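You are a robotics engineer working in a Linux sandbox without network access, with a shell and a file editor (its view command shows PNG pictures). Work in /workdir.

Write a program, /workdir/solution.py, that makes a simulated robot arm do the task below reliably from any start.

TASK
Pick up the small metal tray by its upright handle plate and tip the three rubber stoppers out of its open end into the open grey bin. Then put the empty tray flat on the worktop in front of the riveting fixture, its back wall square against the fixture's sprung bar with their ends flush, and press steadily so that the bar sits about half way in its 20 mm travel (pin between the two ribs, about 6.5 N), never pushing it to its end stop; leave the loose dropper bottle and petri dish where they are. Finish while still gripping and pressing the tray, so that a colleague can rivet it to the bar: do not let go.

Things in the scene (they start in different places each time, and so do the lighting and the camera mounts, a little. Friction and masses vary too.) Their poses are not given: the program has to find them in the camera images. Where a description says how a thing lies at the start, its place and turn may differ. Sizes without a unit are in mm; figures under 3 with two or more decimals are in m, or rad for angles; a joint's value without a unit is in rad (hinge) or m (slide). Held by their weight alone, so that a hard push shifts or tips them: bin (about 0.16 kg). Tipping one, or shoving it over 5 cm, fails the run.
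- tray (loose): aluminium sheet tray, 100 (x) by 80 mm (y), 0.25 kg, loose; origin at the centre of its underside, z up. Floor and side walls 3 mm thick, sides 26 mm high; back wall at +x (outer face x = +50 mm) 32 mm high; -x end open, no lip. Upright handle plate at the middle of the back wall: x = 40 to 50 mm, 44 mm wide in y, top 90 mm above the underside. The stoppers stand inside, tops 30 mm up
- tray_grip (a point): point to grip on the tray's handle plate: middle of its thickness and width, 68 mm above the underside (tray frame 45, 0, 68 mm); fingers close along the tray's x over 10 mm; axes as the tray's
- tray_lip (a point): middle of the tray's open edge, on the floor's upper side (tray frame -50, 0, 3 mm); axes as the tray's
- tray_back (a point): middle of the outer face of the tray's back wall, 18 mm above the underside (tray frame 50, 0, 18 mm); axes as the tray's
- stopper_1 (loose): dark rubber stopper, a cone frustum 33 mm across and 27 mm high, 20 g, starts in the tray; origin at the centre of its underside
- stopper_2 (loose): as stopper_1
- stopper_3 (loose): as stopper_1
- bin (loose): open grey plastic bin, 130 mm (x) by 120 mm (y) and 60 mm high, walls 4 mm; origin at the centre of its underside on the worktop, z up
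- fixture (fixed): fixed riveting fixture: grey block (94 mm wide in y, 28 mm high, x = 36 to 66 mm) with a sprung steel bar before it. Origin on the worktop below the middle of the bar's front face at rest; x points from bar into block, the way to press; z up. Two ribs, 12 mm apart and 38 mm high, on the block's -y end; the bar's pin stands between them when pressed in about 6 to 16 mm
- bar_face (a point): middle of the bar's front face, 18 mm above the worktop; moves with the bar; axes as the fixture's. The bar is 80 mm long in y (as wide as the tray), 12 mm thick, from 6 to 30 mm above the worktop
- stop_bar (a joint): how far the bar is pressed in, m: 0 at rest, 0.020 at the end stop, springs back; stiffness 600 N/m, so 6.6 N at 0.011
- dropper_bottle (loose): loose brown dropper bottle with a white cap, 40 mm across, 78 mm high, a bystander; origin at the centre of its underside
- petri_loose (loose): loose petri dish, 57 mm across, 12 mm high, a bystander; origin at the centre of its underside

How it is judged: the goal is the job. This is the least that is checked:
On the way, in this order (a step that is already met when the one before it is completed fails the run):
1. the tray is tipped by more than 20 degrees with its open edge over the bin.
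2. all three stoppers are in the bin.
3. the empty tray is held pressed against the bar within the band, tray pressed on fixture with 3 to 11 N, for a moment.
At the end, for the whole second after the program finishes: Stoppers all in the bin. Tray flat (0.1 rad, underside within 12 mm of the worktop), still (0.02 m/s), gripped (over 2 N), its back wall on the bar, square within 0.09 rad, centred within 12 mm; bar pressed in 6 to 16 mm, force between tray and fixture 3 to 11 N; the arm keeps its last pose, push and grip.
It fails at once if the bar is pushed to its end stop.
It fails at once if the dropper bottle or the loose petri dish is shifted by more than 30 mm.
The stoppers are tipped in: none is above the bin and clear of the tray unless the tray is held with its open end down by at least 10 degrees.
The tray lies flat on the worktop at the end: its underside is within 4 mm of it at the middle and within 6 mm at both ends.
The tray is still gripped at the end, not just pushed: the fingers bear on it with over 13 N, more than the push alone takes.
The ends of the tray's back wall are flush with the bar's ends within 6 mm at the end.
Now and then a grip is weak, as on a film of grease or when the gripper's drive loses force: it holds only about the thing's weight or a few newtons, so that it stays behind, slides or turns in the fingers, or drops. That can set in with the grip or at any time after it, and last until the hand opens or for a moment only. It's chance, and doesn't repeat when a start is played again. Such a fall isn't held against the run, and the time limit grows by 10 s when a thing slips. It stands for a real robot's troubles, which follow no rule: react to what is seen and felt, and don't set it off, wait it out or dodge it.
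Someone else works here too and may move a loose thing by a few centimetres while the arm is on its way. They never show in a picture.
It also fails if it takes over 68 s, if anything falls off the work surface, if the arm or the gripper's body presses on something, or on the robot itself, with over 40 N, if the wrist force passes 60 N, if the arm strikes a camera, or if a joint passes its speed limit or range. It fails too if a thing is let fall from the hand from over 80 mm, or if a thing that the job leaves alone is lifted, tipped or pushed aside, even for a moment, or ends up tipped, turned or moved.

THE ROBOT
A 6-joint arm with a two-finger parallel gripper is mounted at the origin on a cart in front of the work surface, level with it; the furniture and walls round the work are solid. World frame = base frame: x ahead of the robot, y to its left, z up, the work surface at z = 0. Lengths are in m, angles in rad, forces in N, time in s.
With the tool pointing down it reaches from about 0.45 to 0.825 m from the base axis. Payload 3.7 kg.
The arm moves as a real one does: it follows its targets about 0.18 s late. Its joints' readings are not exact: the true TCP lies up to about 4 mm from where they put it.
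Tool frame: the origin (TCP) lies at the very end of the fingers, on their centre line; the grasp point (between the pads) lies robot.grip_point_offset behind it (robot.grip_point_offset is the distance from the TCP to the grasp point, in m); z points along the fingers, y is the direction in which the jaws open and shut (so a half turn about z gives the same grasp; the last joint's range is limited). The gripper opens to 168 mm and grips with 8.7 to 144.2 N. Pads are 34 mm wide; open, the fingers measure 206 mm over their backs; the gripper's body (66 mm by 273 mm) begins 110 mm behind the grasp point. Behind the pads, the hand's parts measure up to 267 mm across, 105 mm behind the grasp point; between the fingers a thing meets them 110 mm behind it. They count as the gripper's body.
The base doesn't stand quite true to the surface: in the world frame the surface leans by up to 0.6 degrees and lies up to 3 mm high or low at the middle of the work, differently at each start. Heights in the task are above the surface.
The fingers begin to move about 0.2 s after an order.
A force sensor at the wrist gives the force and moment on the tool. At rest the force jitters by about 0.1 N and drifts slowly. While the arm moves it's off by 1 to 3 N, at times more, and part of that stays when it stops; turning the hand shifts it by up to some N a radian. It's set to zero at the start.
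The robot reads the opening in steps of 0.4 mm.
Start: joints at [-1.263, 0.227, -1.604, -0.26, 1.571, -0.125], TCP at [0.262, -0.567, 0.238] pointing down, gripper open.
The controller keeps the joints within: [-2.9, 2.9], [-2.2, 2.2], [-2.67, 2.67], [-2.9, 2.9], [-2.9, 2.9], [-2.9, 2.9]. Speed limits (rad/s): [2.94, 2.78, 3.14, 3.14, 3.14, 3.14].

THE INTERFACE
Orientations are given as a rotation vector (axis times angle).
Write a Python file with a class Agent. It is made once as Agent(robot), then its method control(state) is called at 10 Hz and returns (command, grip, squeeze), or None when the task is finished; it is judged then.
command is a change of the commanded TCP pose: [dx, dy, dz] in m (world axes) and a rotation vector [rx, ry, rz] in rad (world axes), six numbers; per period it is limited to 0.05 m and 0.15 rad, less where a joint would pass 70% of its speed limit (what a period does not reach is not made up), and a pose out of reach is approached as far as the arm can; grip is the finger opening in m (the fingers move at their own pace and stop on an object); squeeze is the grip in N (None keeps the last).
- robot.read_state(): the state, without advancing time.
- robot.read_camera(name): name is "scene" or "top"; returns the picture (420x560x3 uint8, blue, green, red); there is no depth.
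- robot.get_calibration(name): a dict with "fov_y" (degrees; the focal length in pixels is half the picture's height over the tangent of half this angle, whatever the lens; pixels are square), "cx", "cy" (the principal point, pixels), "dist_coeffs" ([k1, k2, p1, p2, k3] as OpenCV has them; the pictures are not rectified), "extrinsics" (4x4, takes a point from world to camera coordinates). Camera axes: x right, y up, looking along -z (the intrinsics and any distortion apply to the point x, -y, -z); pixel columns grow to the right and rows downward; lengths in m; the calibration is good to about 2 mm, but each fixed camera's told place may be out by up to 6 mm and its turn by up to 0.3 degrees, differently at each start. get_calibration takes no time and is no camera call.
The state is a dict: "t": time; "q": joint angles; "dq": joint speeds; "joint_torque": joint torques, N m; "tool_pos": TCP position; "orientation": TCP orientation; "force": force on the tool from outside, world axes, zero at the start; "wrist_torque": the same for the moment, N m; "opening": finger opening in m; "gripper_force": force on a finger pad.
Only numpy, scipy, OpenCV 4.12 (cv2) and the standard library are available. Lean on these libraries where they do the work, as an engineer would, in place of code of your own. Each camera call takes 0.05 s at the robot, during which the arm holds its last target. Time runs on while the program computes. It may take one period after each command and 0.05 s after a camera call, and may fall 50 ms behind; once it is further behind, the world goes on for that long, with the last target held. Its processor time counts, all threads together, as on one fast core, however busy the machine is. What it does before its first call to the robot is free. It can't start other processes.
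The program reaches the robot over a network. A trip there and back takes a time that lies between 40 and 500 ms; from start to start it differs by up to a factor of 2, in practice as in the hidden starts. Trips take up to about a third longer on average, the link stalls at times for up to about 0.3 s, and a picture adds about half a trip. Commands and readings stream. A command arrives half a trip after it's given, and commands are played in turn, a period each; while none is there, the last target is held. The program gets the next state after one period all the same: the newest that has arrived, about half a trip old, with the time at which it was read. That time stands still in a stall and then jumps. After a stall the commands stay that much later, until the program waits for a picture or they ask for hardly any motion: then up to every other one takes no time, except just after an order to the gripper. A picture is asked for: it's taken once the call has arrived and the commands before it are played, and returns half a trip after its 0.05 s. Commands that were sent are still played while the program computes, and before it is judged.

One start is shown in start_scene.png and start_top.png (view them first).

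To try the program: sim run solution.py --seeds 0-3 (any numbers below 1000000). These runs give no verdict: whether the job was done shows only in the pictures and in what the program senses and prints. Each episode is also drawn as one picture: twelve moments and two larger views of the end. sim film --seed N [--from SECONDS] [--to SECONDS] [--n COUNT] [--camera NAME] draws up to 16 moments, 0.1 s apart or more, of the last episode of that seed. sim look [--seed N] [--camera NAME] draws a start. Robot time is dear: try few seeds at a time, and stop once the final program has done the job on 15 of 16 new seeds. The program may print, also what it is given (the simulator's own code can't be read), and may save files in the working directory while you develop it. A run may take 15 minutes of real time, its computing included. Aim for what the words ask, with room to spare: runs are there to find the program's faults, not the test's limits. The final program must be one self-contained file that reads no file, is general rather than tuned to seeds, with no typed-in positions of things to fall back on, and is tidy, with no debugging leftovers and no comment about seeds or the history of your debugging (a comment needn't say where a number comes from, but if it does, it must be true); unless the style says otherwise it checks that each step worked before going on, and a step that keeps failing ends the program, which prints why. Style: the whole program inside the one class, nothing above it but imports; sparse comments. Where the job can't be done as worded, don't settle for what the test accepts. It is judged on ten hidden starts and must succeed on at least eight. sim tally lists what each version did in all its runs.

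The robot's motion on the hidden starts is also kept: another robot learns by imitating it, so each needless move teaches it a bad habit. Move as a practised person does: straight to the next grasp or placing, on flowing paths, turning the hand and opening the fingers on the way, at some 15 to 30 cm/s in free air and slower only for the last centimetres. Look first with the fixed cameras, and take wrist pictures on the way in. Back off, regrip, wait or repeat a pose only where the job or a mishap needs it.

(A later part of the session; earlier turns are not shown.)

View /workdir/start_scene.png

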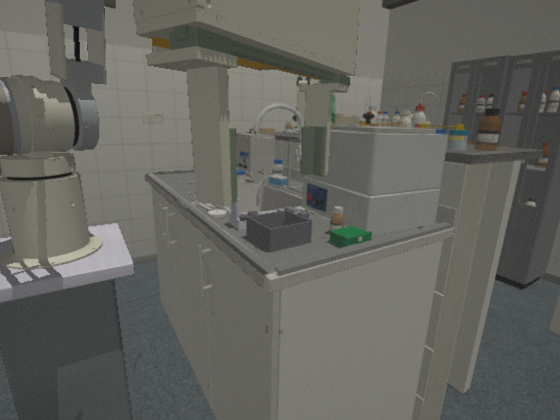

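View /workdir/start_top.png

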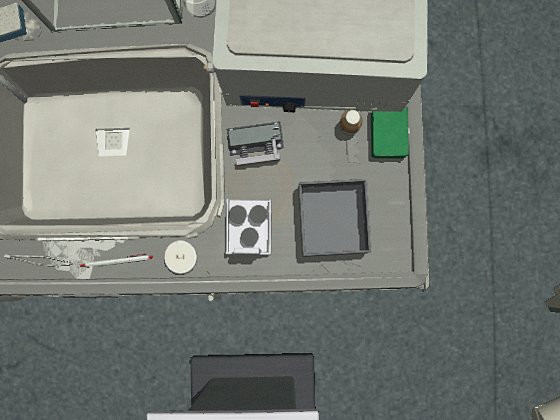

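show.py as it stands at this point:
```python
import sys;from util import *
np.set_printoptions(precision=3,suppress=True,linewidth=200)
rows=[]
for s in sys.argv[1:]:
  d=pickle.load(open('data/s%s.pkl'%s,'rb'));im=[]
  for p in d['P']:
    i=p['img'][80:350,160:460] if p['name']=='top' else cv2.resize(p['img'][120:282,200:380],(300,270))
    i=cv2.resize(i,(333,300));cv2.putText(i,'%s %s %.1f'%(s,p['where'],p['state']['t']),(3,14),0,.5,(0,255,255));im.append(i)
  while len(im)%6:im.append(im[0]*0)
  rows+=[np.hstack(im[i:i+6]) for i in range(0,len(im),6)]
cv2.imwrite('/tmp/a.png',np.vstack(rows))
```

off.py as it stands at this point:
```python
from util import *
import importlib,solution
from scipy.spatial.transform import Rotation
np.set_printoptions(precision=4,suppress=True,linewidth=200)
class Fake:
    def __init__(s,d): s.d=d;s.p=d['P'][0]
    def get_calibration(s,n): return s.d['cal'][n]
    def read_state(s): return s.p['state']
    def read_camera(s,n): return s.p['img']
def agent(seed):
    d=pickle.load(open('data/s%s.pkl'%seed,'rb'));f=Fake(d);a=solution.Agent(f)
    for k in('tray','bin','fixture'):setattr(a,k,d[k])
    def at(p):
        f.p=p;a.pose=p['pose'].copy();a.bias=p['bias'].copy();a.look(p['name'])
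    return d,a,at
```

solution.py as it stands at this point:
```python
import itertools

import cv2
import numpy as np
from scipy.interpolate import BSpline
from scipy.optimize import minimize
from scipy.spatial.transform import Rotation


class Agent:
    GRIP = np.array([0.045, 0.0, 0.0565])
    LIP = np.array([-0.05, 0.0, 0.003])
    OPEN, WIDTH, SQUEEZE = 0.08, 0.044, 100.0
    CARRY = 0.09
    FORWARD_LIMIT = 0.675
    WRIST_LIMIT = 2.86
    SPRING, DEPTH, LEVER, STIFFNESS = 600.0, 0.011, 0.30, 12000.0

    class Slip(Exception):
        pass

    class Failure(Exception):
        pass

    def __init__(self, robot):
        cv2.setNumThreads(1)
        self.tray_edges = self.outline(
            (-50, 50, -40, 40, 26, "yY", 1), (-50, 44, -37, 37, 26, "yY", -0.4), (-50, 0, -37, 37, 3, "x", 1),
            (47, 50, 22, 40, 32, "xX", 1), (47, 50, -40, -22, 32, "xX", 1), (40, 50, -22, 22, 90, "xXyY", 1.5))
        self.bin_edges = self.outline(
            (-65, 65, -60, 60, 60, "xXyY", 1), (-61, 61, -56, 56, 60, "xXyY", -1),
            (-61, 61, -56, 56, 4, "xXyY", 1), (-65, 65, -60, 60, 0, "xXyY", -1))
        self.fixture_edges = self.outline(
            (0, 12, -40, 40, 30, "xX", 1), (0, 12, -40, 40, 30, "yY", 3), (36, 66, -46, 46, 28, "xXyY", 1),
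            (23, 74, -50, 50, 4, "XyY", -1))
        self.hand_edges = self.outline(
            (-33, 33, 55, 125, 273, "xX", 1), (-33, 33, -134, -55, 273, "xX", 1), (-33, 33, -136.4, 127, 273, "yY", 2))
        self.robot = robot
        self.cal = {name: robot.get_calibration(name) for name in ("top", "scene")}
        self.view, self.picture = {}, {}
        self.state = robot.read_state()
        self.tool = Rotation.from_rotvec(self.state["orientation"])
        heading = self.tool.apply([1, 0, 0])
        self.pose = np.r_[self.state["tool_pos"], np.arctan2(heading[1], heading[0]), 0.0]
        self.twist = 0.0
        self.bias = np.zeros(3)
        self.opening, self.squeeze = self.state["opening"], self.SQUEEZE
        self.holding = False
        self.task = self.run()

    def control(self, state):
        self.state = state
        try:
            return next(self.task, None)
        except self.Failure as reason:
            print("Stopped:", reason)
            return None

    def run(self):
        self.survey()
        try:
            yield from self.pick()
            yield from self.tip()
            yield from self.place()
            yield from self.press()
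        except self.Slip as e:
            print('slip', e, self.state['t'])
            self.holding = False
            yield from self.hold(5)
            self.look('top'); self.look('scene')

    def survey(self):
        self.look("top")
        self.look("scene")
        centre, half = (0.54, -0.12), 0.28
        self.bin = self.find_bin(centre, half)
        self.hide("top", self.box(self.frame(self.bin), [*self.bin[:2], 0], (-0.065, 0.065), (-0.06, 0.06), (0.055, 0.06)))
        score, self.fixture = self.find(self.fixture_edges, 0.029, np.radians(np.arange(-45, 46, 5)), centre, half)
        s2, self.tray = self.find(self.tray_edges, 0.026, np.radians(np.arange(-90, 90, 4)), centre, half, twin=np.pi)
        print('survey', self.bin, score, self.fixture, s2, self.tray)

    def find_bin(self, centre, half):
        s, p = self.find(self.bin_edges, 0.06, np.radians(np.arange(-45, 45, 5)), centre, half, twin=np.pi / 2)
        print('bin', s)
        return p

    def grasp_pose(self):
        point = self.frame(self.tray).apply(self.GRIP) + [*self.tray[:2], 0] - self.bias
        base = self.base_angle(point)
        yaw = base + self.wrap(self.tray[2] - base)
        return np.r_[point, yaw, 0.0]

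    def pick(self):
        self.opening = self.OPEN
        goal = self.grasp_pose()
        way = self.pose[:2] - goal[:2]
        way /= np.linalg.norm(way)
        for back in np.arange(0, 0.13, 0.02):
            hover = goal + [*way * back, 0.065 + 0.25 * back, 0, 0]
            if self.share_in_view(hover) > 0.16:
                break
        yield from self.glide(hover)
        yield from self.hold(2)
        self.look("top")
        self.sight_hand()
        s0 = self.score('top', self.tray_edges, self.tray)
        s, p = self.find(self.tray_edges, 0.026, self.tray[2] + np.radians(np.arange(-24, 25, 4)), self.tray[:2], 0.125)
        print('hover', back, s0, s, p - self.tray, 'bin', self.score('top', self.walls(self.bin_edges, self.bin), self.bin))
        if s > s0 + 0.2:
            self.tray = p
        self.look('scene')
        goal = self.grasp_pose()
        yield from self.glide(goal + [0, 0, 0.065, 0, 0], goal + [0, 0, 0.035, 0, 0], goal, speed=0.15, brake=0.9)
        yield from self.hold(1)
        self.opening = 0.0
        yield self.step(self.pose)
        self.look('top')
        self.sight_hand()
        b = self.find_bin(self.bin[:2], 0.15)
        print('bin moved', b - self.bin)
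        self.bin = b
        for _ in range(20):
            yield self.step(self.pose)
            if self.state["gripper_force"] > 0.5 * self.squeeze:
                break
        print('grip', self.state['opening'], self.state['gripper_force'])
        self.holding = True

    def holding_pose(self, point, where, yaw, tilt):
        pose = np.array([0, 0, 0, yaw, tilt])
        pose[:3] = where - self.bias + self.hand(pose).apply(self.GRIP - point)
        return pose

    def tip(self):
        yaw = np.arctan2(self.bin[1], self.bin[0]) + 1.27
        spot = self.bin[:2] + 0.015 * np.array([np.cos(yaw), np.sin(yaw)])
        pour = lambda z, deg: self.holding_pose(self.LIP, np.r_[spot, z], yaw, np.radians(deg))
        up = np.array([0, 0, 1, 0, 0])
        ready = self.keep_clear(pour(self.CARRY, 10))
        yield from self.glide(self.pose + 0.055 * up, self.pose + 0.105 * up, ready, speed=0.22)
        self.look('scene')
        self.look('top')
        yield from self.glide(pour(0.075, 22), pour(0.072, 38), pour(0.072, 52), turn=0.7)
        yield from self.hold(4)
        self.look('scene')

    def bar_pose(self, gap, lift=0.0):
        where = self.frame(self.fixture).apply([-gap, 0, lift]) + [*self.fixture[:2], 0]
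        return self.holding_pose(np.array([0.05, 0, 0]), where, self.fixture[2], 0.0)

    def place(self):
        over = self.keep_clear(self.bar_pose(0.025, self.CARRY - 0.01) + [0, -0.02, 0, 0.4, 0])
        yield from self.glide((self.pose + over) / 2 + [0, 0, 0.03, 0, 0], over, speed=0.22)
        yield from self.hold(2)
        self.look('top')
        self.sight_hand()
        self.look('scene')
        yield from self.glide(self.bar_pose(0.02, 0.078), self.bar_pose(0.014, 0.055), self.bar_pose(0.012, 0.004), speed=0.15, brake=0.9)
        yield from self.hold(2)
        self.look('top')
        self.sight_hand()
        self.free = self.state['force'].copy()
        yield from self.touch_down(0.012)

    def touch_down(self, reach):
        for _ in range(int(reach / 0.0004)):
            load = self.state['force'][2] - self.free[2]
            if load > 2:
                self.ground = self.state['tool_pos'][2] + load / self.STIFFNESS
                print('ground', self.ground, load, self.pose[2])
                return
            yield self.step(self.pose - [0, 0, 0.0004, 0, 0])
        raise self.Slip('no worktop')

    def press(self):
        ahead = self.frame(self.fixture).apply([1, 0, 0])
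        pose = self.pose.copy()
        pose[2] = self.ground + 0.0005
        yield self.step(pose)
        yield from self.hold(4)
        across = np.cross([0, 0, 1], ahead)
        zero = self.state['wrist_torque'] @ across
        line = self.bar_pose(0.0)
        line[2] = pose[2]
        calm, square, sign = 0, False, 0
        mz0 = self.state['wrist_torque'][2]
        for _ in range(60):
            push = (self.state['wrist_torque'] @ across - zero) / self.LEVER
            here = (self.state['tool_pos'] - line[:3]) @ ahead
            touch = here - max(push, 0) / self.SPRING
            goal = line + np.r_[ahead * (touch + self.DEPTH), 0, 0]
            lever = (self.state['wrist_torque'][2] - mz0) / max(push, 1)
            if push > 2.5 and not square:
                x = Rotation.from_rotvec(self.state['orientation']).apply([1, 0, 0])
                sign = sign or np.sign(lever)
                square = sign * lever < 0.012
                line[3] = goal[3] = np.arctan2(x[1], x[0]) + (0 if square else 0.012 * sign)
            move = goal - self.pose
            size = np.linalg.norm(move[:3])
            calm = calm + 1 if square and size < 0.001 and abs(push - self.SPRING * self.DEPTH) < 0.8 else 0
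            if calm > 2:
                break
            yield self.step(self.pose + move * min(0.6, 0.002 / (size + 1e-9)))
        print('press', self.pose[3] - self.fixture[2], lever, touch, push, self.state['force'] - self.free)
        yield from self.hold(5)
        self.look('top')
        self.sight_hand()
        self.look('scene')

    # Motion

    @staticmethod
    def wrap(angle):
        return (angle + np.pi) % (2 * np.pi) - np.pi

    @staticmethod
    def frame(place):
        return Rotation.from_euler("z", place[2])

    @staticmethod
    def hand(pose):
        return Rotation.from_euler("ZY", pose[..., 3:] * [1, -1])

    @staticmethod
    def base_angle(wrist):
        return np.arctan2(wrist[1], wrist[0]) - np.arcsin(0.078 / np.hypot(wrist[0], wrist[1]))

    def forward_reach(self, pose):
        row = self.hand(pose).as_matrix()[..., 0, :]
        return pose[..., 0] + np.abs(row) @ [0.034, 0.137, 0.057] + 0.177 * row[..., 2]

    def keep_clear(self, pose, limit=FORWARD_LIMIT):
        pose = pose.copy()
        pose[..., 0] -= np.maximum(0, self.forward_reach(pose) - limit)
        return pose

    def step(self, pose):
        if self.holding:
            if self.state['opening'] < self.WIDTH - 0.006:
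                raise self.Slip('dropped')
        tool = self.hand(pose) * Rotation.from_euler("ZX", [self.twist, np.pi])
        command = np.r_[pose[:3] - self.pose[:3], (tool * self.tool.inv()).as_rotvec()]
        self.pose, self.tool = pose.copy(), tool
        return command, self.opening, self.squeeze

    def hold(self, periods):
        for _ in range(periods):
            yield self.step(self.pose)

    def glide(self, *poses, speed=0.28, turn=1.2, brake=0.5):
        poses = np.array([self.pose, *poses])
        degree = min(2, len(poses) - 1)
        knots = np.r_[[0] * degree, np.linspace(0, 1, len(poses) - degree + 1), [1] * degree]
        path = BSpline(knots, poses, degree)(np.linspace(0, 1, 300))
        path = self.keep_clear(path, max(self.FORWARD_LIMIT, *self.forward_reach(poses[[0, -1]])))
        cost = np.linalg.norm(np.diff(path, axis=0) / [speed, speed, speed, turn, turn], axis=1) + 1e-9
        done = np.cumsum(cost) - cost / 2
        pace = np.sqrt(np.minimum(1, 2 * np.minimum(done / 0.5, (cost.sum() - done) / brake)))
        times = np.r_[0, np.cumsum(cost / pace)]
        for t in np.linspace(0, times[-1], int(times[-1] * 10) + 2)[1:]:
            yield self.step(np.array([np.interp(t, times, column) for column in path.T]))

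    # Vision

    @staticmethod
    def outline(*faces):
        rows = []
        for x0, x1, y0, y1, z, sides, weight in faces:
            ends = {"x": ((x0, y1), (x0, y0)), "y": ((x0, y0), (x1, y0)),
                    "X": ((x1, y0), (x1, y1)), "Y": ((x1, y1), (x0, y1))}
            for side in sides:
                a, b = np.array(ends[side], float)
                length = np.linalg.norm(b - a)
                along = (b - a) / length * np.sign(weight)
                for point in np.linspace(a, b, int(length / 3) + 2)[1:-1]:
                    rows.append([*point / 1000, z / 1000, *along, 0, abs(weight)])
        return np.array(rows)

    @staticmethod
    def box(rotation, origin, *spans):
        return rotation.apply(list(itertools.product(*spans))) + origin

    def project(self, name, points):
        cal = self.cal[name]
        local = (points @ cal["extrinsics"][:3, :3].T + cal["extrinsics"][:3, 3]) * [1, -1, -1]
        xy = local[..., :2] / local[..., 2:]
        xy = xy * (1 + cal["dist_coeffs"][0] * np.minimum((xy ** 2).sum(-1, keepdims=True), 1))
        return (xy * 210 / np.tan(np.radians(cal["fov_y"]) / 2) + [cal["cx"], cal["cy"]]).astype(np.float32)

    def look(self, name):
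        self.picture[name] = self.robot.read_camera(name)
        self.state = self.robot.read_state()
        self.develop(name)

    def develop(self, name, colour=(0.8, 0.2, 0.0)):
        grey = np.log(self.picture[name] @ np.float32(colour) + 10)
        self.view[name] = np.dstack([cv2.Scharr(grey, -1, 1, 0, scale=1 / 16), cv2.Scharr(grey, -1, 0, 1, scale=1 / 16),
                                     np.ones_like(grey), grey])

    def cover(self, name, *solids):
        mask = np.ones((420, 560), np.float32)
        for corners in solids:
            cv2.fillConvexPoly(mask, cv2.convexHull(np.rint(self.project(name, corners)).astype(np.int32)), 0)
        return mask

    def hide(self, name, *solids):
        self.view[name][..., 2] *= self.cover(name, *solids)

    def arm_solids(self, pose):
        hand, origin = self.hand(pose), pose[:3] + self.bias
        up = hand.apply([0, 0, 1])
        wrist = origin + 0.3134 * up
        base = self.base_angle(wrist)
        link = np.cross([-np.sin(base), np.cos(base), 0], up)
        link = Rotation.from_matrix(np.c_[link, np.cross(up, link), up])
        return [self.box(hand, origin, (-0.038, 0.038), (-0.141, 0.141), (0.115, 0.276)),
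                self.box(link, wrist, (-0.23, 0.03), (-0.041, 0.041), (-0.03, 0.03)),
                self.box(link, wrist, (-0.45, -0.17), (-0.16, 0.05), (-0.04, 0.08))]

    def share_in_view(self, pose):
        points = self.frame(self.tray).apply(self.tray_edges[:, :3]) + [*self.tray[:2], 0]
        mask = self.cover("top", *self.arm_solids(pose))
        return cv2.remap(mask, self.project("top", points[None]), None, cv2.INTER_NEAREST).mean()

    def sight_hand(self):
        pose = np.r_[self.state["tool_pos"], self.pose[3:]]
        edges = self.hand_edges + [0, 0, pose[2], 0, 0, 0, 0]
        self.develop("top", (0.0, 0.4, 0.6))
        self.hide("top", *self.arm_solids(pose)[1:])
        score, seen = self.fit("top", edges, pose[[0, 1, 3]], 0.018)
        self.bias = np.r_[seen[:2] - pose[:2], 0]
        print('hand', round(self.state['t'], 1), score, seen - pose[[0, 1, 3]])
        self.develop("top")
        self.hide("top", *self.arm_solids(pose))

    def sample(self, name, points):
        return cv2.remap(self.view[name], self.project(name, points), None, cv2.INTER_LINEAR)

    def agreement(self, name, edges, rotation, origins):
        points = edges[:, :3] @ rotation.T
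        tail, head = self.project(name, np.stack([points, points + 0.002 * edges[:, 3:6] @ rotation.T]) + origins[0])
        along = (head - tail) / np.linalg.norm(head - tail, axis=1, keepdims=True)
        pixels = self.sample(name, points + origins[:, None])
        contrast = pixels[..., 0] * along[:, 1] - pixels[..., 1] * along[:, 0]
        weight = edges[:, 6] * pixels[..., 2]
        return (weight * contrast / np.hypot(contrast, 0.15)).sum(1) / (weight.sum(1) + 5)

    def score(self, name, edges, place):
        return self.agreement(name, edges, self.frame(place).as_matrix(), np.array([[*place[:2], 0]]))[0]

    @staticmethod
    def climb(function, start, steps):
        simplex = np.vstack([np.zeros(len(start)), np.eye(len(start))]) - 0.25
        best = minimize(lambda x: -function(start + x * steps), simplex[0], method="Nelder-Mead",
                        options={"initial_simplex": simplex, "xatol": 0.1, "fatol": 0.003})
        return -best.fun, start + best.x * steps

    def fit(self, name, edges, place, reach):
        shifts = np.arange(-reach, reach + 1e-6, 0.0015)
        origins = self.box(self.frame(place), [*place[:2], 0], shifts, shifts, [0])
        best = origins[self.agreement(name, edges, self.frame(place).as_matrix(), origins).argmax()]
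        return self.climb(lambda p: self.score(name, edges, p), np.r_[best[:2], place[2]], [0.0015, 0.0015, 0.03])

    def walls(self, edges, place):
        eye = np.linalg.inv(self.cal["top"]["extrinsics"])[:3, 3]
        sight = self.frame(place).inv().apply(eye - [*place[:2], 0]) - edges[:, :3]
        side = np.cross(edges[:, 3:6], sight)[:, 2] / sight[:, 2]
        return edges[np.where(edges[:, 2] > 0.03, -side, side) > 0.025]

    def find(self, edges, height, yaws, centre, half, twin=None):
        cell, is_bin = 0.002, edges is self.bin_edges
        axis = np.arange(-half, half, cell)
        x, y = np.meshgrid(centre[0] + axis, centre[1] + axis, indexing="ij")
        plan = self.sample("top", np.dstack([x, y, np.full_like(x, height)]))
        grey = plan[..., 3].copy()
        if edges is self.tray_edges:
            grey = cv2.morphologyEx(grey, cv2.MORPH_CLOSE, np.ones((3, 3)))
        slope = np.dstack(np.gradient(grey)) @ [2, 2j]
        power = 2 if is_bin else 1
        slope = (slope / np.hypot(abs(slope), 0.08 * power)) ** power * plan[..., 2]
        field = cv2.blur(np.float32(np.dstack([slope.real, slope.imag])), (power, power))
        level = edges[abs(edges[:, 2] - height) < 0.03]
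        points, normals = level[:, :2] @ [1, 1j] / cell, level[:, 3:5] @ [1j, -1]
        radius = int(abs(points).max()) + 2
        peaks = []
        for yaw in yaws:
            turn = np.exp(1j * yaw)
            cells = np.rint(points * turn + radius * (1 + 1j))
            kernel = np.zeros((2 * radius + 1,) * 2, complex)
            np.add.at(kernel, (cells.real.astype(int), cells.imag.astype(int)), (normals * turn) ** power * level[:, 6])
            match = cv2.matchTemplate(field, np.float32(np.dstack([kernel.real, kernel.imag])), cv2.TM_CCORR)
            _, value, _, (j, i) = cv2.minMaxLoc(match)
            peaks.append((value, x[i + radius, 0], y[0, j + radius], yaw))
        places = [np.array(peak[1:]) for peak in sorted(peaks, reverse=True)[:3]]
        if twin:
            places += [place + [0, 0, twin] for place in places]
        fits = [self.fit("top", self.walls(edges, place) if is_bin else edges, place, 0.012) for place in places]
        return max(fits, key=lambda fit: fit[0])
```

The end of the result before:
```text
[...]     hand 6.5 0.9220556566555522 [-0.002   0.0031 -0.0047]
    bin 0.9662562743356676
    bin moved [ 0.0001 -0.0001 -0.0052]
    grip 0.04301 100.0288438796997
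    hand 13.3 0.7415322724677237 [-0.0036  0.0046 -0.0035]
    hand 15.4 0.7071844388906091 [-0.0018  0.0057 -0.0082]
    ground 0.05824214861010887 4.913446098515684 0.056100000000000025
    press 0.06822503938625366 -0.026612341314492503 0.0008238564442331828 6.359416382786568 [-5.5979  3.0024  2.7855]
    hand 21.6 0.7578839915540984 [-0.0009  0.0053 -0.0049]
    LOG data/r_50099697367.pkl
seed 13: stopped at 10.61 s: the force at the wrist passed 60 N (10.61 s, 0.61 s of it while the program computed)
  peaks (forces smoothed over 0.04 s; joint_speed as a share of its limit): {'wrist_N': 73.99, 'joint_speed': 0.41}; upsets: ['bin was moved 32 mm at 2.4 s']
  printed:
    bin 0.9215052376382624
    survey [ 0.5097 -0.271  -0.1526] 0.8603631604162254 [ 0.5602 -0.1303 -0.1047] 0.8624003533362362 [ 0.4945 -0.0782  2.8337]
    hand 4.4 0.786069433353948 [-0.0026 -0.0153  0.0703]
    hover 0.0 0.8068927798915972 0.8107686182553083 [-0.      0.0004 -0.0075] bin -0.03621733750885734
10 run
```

```bash
cd /workdir; python show.py 6 11; python - <<'E'
from off import *
ims=[]
for seed,k in((5,2),(5,8),(6,2),(11,2),(11,8),(9,8),(9,10),(10,8),(10,10),(12,2)):
  d,a,at=agent(seed);p=d['P'][k];at(p);pose=np.r_[p['state']['tool_pos'],p['pose'][3:]];print(p['name'],p['where'],pose)
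  X,Y=np.meshgrid(np.arange(.06,-.06,-.0004),np.arange(.16,-.16,-.0004)[:800],indexing='ij')
  uv=a.project('top',a.hand(pose).apply(np.c_[X.ravel(),Y.ravel(),X.ravel()*0+.273])+pose[:3]).reshape(*X.shape,2)
  i=cv2.remap(p['img'],uv,None,cv2.INTER_CUBIC)
  for y in(-.1364,0,.127):cv2.line(i,(int((.16-y)/.0004),0),(int((.16-y)/.0004),40),(0,0,255))
  ims.append(i)
cv2.imwrite('/tmp/b.png',np.vstack([np.hstack(ims[i:i+2]) for i in range(0,10,2)]))
E
```

View /tmp/a.png

View /tmp/b.png

```text
top pick [ 0.5464 -0.1586  0.1229 -1.407   0.    ]
top place [ 0.5744 -0.0952  0.1377  0.303   0.    ]
top pick [ 0.4679 -0.1151  0.1216 -1.6663  0.    ]
top pick [ 0.4883 -0.1084  0.1224 -1.8563  0.    ]
top place [ 0.5552 -0.0708  0.1373  0.2206  0.    ]
top place [ 0.5296 -0.158   0.1379  0.5023  0.    ]
top place [ 0.5477 -0.143   0.0621  0.1023  0.    ]
top place [ 0.5749 -0.0759  0.1377  0.2624  0.    ]
top place [ 0.5971 -0.0566  0.0621 -0.1376  0.    ]
top pick [ 0.5177 -0.0346  0.1222  1.4272  0.    ]
```

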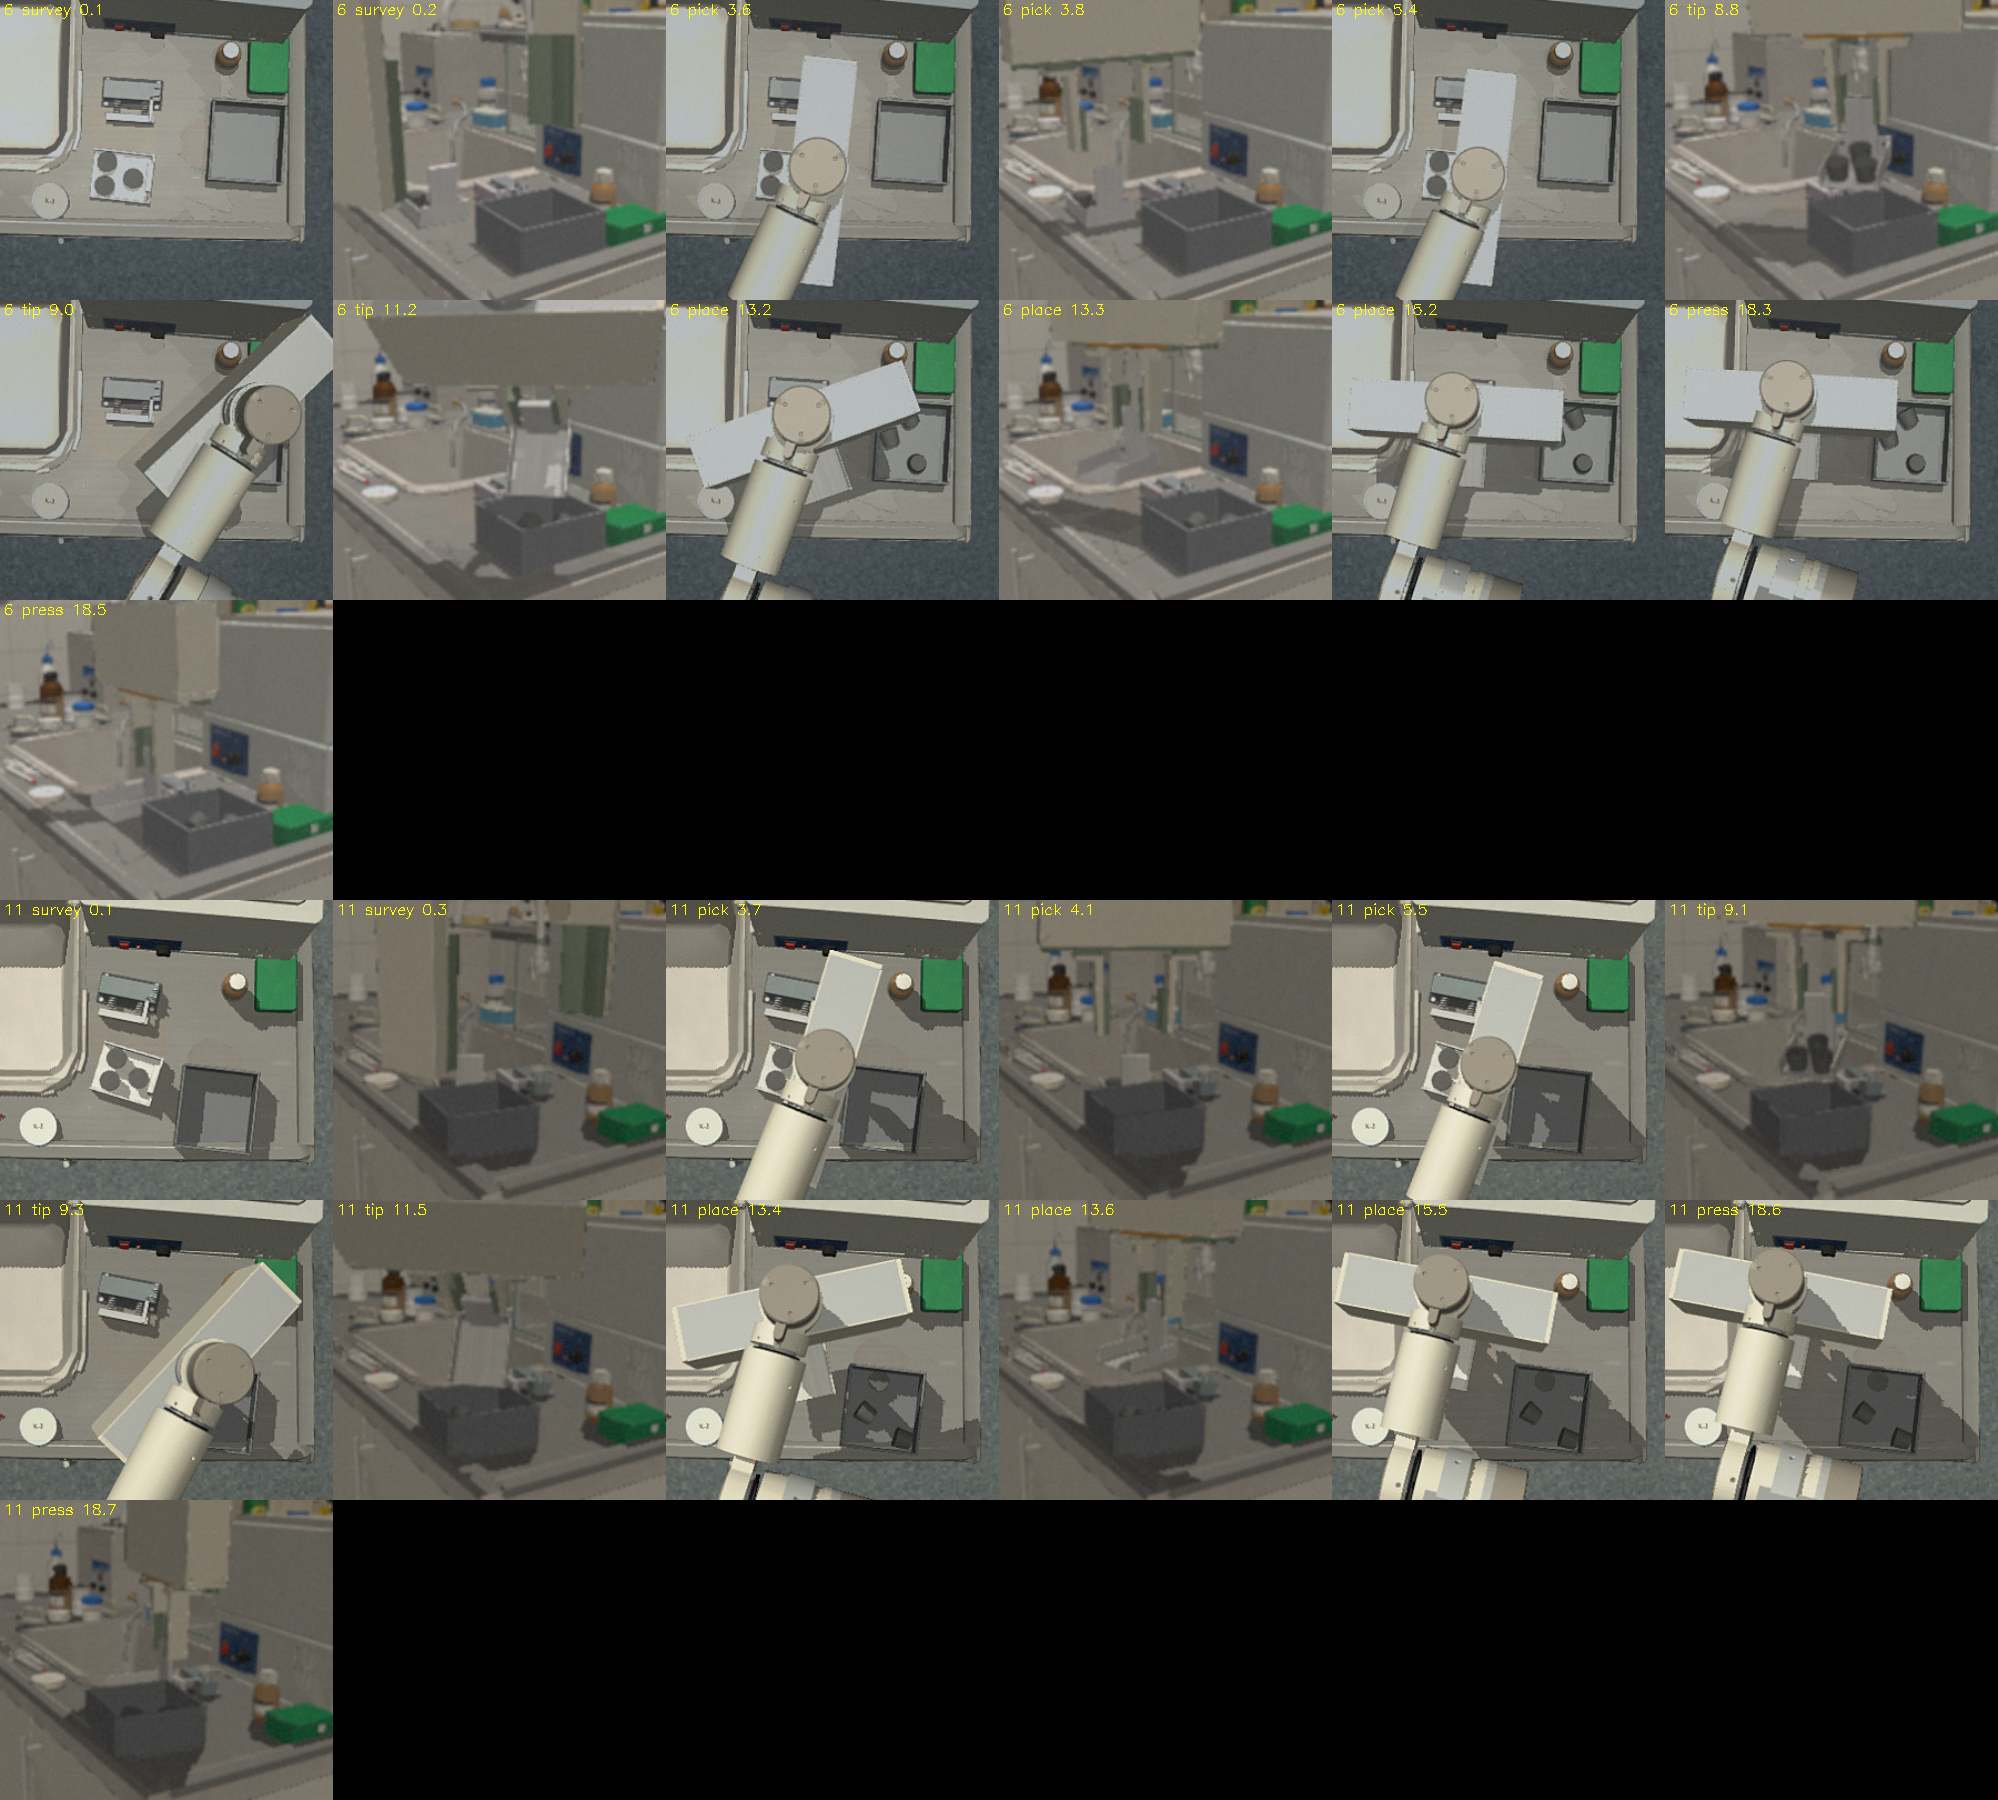

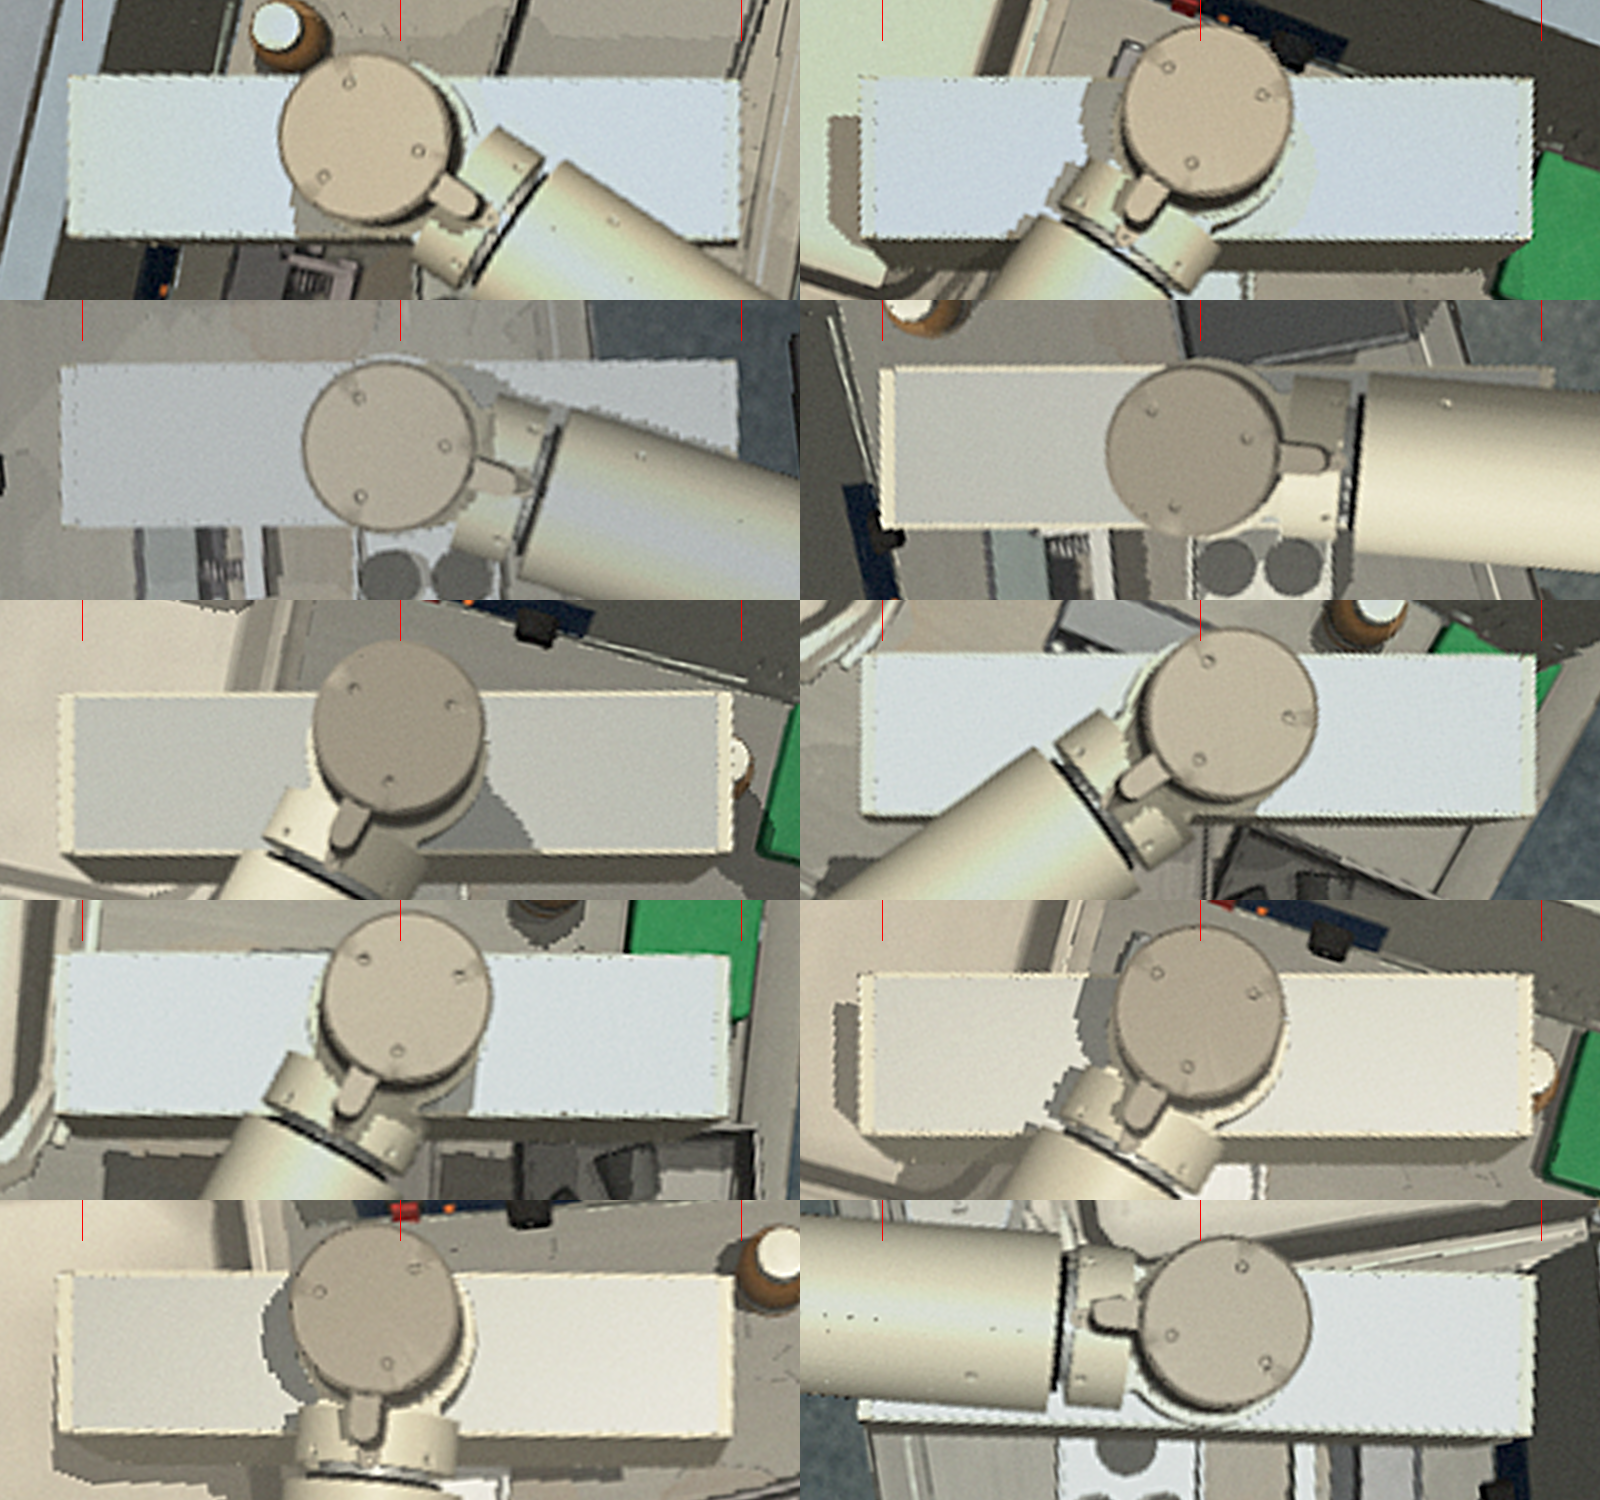

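```bash
cd /workdir; sed -i 's/(-33, 33, 55, 125, 273, "xX", 1), (-33, 33, -134, -55, 273, "xX", 1), (-33, 33, -136.4, 127, 273, "yY", 2))/(-33, 33, 55, 135, 268, "xX", 1), (-33, 33, -135, -55, 268, "xX", 1), (-33, 33, -136, 136, 268, "yY", 2))/' solution.py
python - <<'E'
from off import *
rows=[]
for seed in range(13):
  d,a,at=agent(seed)
  for p in d['P'][1:]:
    if p['name']!='top' or p['where']=='tip':continue
    at(p);pose=np.r_[p['state']['tool_pos'],p['pose'][3:]];a.develop('top',(0,.4,.6));a.hide('top',*a.arm_solids(pose)[1:])
    s,q=a.fit('top',a.hand_edges+[0,0,pose[2],0,0,0,0],pose[[0,1,3]],.018)
    sh=np.arange(-3,3.1,.25);e=[];sc=[]
    for sd in 'xXyY':
      v=[a.score('top',a.outline((-33+k,33+k,-136+k,136+k,268+pose[2]*1e3,sd,1)),q) for k in sh];e.append(sh[np.argmax(v)]);sc.append(max(v))
    C=np.linalg.inv(a.cal['top']['extrinsics'])[:3,3];H=C[2]-pose[2]-.268
    rows.append([seed,*(q[:2]-pose[:2]),*((q[:2]-C[:2])/H),66+e[1]-e[0],272+e[3]-e[2] if min(sc[2:])>.4 else np.nan,H,pose[3]]);print(seed,p['where'],round(s,2),(1e3*(q[:2]-pose[:2])).round(1),np.round(sc,2),np.round(e,1))
r=np.array(rows);n=len(r);A=np.zeros((2*n,29));
for i,x in enumerate(r):
  k=int(x[0]);A[2*i,2*k]=A[2*i+1,2*k+1]=1;A[2*i:2*i+2,26]=x[3:5];c,s=np.cos(x[8]),np.sin(x[8]);A[2*i:2*i+2,27:]=[[c,-s],[s,c]]
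for m in(27,29):
  x=np.linalg.lstsq(A[:,:m],r[:,1:3].ravel(),rcond=None)[0];print(x[26:],(A[:,:m]@x-r[:,1:3].ravel()).std(),np.nanmedian(r[:,5:7]*(1-x[26]/r[:,7:8]),0))
d,a,at=agent(13) if 0 else (0,0,0)
E
```

```text
0 pick 0.93 [3.9 1.4] [0.83 0.9  0.81 0.78] [ 0.   0.2  0.5 -0.2]
0 place 0.9 [2.7 0.7] [0.9  0.86 0.81 0.63] [ 0.  -0.2  0.2 -0.2]
0 place 0.87 [3.7 1.1] [0.91 0.87 0.81 0.5 ] [ 0.2 -0.2  0.5  0. ]
0 press 0.85 [4.4 1. ] [0.91 0.81 0.81 0.51] [-0.2  0.   0.5  0. ]
1 pick 0.92 [-3.4  7.2] [0.88 0.89 0.8  0.77] [ 0.2 -0.2  1.  -0.8]
1 place 0.87 [-5.2  5.9] [0.9  0.79 0.81 0.71] [ 0.5  0.2  1.  -0.5]
1 place 0.83 [-4.2  6.9] [0.91 0.76 0.78 0.53] [ 0.2  0.   1.  -0.2]
1 press 0.83 [-3.7  7. ] [0.91 0.76 0.79 0.57] [ 0.2  0.   1.  -0.2]
2 pick 0.94 [4.3 1.9] [0.91 0.86 0.8  0.78] [0.  0.2 0.  0. ]
2 place 0.68 [3.4 1.1] [0.9  0.57 0.79 0.26] [-0.2  0.   0.2  0. ]
2 place 0.6 [5.2 1.5] [0.91 0.31 0.81 0.17] [-0.8  0.2  0.2  0. ]
2 press 0.62 [5.8 1.4] [0.91 0.31 0.8  0.16] [-1.   0.2  0.5  0. ]
3 pick 0.84 [ 1.2 -3.3] [0.9  0.82 0.81 0.42] [ 0.5 -0.5  0.2  0. ]
3 place 0.83 [-0.5 -3.6] [0.89 0.72 0.78 0.64] [ 0.5 -0.2  0.   0. ]
3 place 0.81 [ 0.3 -3.2] [0.91 0.71 0.78 0.52] [ 0.2 -0.2  0.5 -0.2]
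3 press 0.8 [ 0.9 -3.2] [0.91 0.69 0.78 0.49] [0.  0.  0.5 0. ]
4 pick 0.85 [-5.6  2.3] [0.77 0.75 0.76 0.  ] [ 0.5 -0.2  0.  -3. ]
4 pick 0.85 [-5.6  2. ] [0.8  0.73 0.76 0.  ] [ 0.5 -0.2  0.  -3. ]
4 place 0.56 [-6.5  4.2] [0.89 0.57 0.63 0.02] [ 0.  -0.2  0.   1. ]
4 place 0.59 [-4.6  4.5] [0.9  0.54 0.71 0.02] [ 0.2 -0.5 -0.8 -3. ]
4 press 0.6 [-4.3  4.6] [0.9  0.56 0.75 0.03] [ 0.  -0.2 -1.  -3. ]
5 pick 0.76 [-1.   2.7] [0.87 0.84 0.7  0.71] [ 1.   0.   1.  -1.2]
5 pick 0.9 [0.2 2.8] [0.87 0.85 0.69 0.81] [ 0.5 -0.2  0.2 -1.5]
5 place 0.78 [-2.8  0.5] [0.91 0.61 0.81 0.66] [ 0.5  0.2  1.  -1.2]
5 place 0.6 [-2.1  0.5] [0.91 0.49 0.65 0.49] [ 0.8 -0.2  1.5 -1.2]
5 press 0.63 [-1.3  1. ] [0.91 0.63 0.59 0.32] [ 0.5  0.   0.8 -1.5]
6 pick 0.82 [ 0.2 -2.6] [0.66 0.77 0.7  0.68] [0.2 0.  0.2 0. ]
6 pick 0.82 [ 0.8 -0.7] [0.66 0.76 0.68 0.68] [ 0.2 -0.2  0.5  0. ]
6 place 0.75 [-0.4 -1.3] [0.89 0.56 0.78 0.56] [ 0.2 -0.2  0.5 -0.2]
6 place 0.66 [ 0.6 -0.9] [0.91 0.54 0.77 0.2 ] [-0.2  0.   0.5 -0.2]
6 press 0.64 [ 1.  -0.8] [0.9  0.55 0.75 0.14] [-0.2  0.   0.5 -0.8]
7 pick 0.83 [-0.1  0.3] [0.91 0.82 0.78 0.54] [ 0.5 -0.2  1.  -0.5]
7 pick 0.88 [1.1 0.7] [0.91 0.82 0.79 0.64] [ 0.  -0.2  1.  -0.2]
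7 place 0.77 [-2.8 -2.4] [0.91 0.68 0.8  0.45] [ 0.   0.   1.  -0.2]
7 place 0.7 [0.3 0.5] [0.91 0.57 0.78 0.35] [ 0.  -0.2  1.  -0.5]
7 press 0.72 [0.8 0.6] [0.91 0.68 0.77 0.33] [ 0.2 -0.2  1.  -0.8]
8 pick 0.82 [-0.4 -3.2] [0.81 0.72 0.71 0.  ] [ 0.2 -0.2  0.  -3. ]
8 pick 0.83 [ 0.1 -1.4] [0.84 0.74 0.7  0.  ] [ 0.2 -0.2  0.  -3. ]
8 place 0.81 [-3.2 -4.5] [0.89 0.62 0.77 0.68] [0.  0.  0.2 0. ]
8 place 0.66 [-0.1 -1.3] [0.91 0.54 0.77 0.25] [-0.2 -0.2  0.8 -0.8]
8 press 0.66 [ 0.1 -1.7] [0.91 0.56 0.76 0.22] [ 0.   0.   0.8 -0.5]
9 pick 0.88 [6.6 3. ] [0.88 0.7  0.74 0.77] [ 0.5  0.   0.2 -0.5]
9 pick 0.83 [7.2 3. ] [0.88 0.74 0.74 0.7 ] [ 0.5 -0.2  0.8 -0.5]
9 place 0.91 [5.8 3.4] [0.88 0.84 0.78 0.74] [ 0.2 -0.2  0.5 -0.2]
9 place 0.86 [6.5 3.7] [0.91 0.74 0.78 0.6 ] [ 0.2  0.   0.5 -0.2]
9 press 0.94 [7.2 4.5] [0.91 0.81 0.8  0.8 ] [ 0.2 -0.2  0.  -0.2]
10 pick 0.91 [0.2 1.9] [0.9  0.85 0.77 0.76] [ 0.2  0.   0.8 -0.5]
10 pick 0.92 [0.8 2.9] [0.9  0.84 0.76 0.8 ] [ 0.5 -0.2  0.2 -0.2]
10 place 0.82 [-1.1  1.3] [0.89 0.78 0.61 0.75] [ 0.   0.   1.  -0.5]
10 place 0.83 [-0.2  1.9] [0.9  0.7  0.77 0.65] [ 0.   0.   0.8 -0.2]
10 press 0.78 [0.2 2.1] [0.9  0.63 0.77 0.53] [ 0.2  0.   0.8 -0.2]
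11 pick 0.9 [-6.3  1.2] [0.79 0.82 0.15 0.8 ] [-0.2  0.2  0.8 -0.2]
11 pick 0.86 [-6.3  0.8] [0.64 0.83 0.13 0.79] [ 0.  -0.2  1.  -0.2]
11 place 0.72 [-8.4 -0.5] [0.9  0.71 0.65 0.42] [ 0.2  0.   1.5 -0.2]
11 place 0.88 [-9.3  0.6] [0.9  0.88 0.78 0.56] [ 0.   0.   0.8 -0.2]
11 press 0.88 [-7.   0.2] [0.9  0.88 0.79 0.58] [ 0.  -0.2  0.8 -0.2]
12 pick 0.91 [-1.1  0.6] [0.85 0.74 0.81 0.  ] [ 0.5 -0.2  0.2 -3. ]
12 pick 0.92 [-0.2  3.2] [0.86 0.79 0.81 0.  ] [ 0.5 -0.2  0.  -3. ]
12 place 0.83 [-2.3  3.2] [0.91 0.79 0.81 0.57] [ 0.5 -0.2  1.2 -0.5]
12 place 0.77 [-1.2  4.3] [0.91 0.75 0.75 0.44] [ 0.5  0.   1.2 -0.5]
12 press 0.81 [-0.2  3.4] [0.91 0.78 0.8  0.42] [-0.2 -0.5  1.   0. ]
[-0.0046] 0.0008562854522206713 [ 66.04   272.1867]
[ 0.0026 -0.0012  0.0007] 0.0007364433240693944 [ 65.575  270.3463]
```

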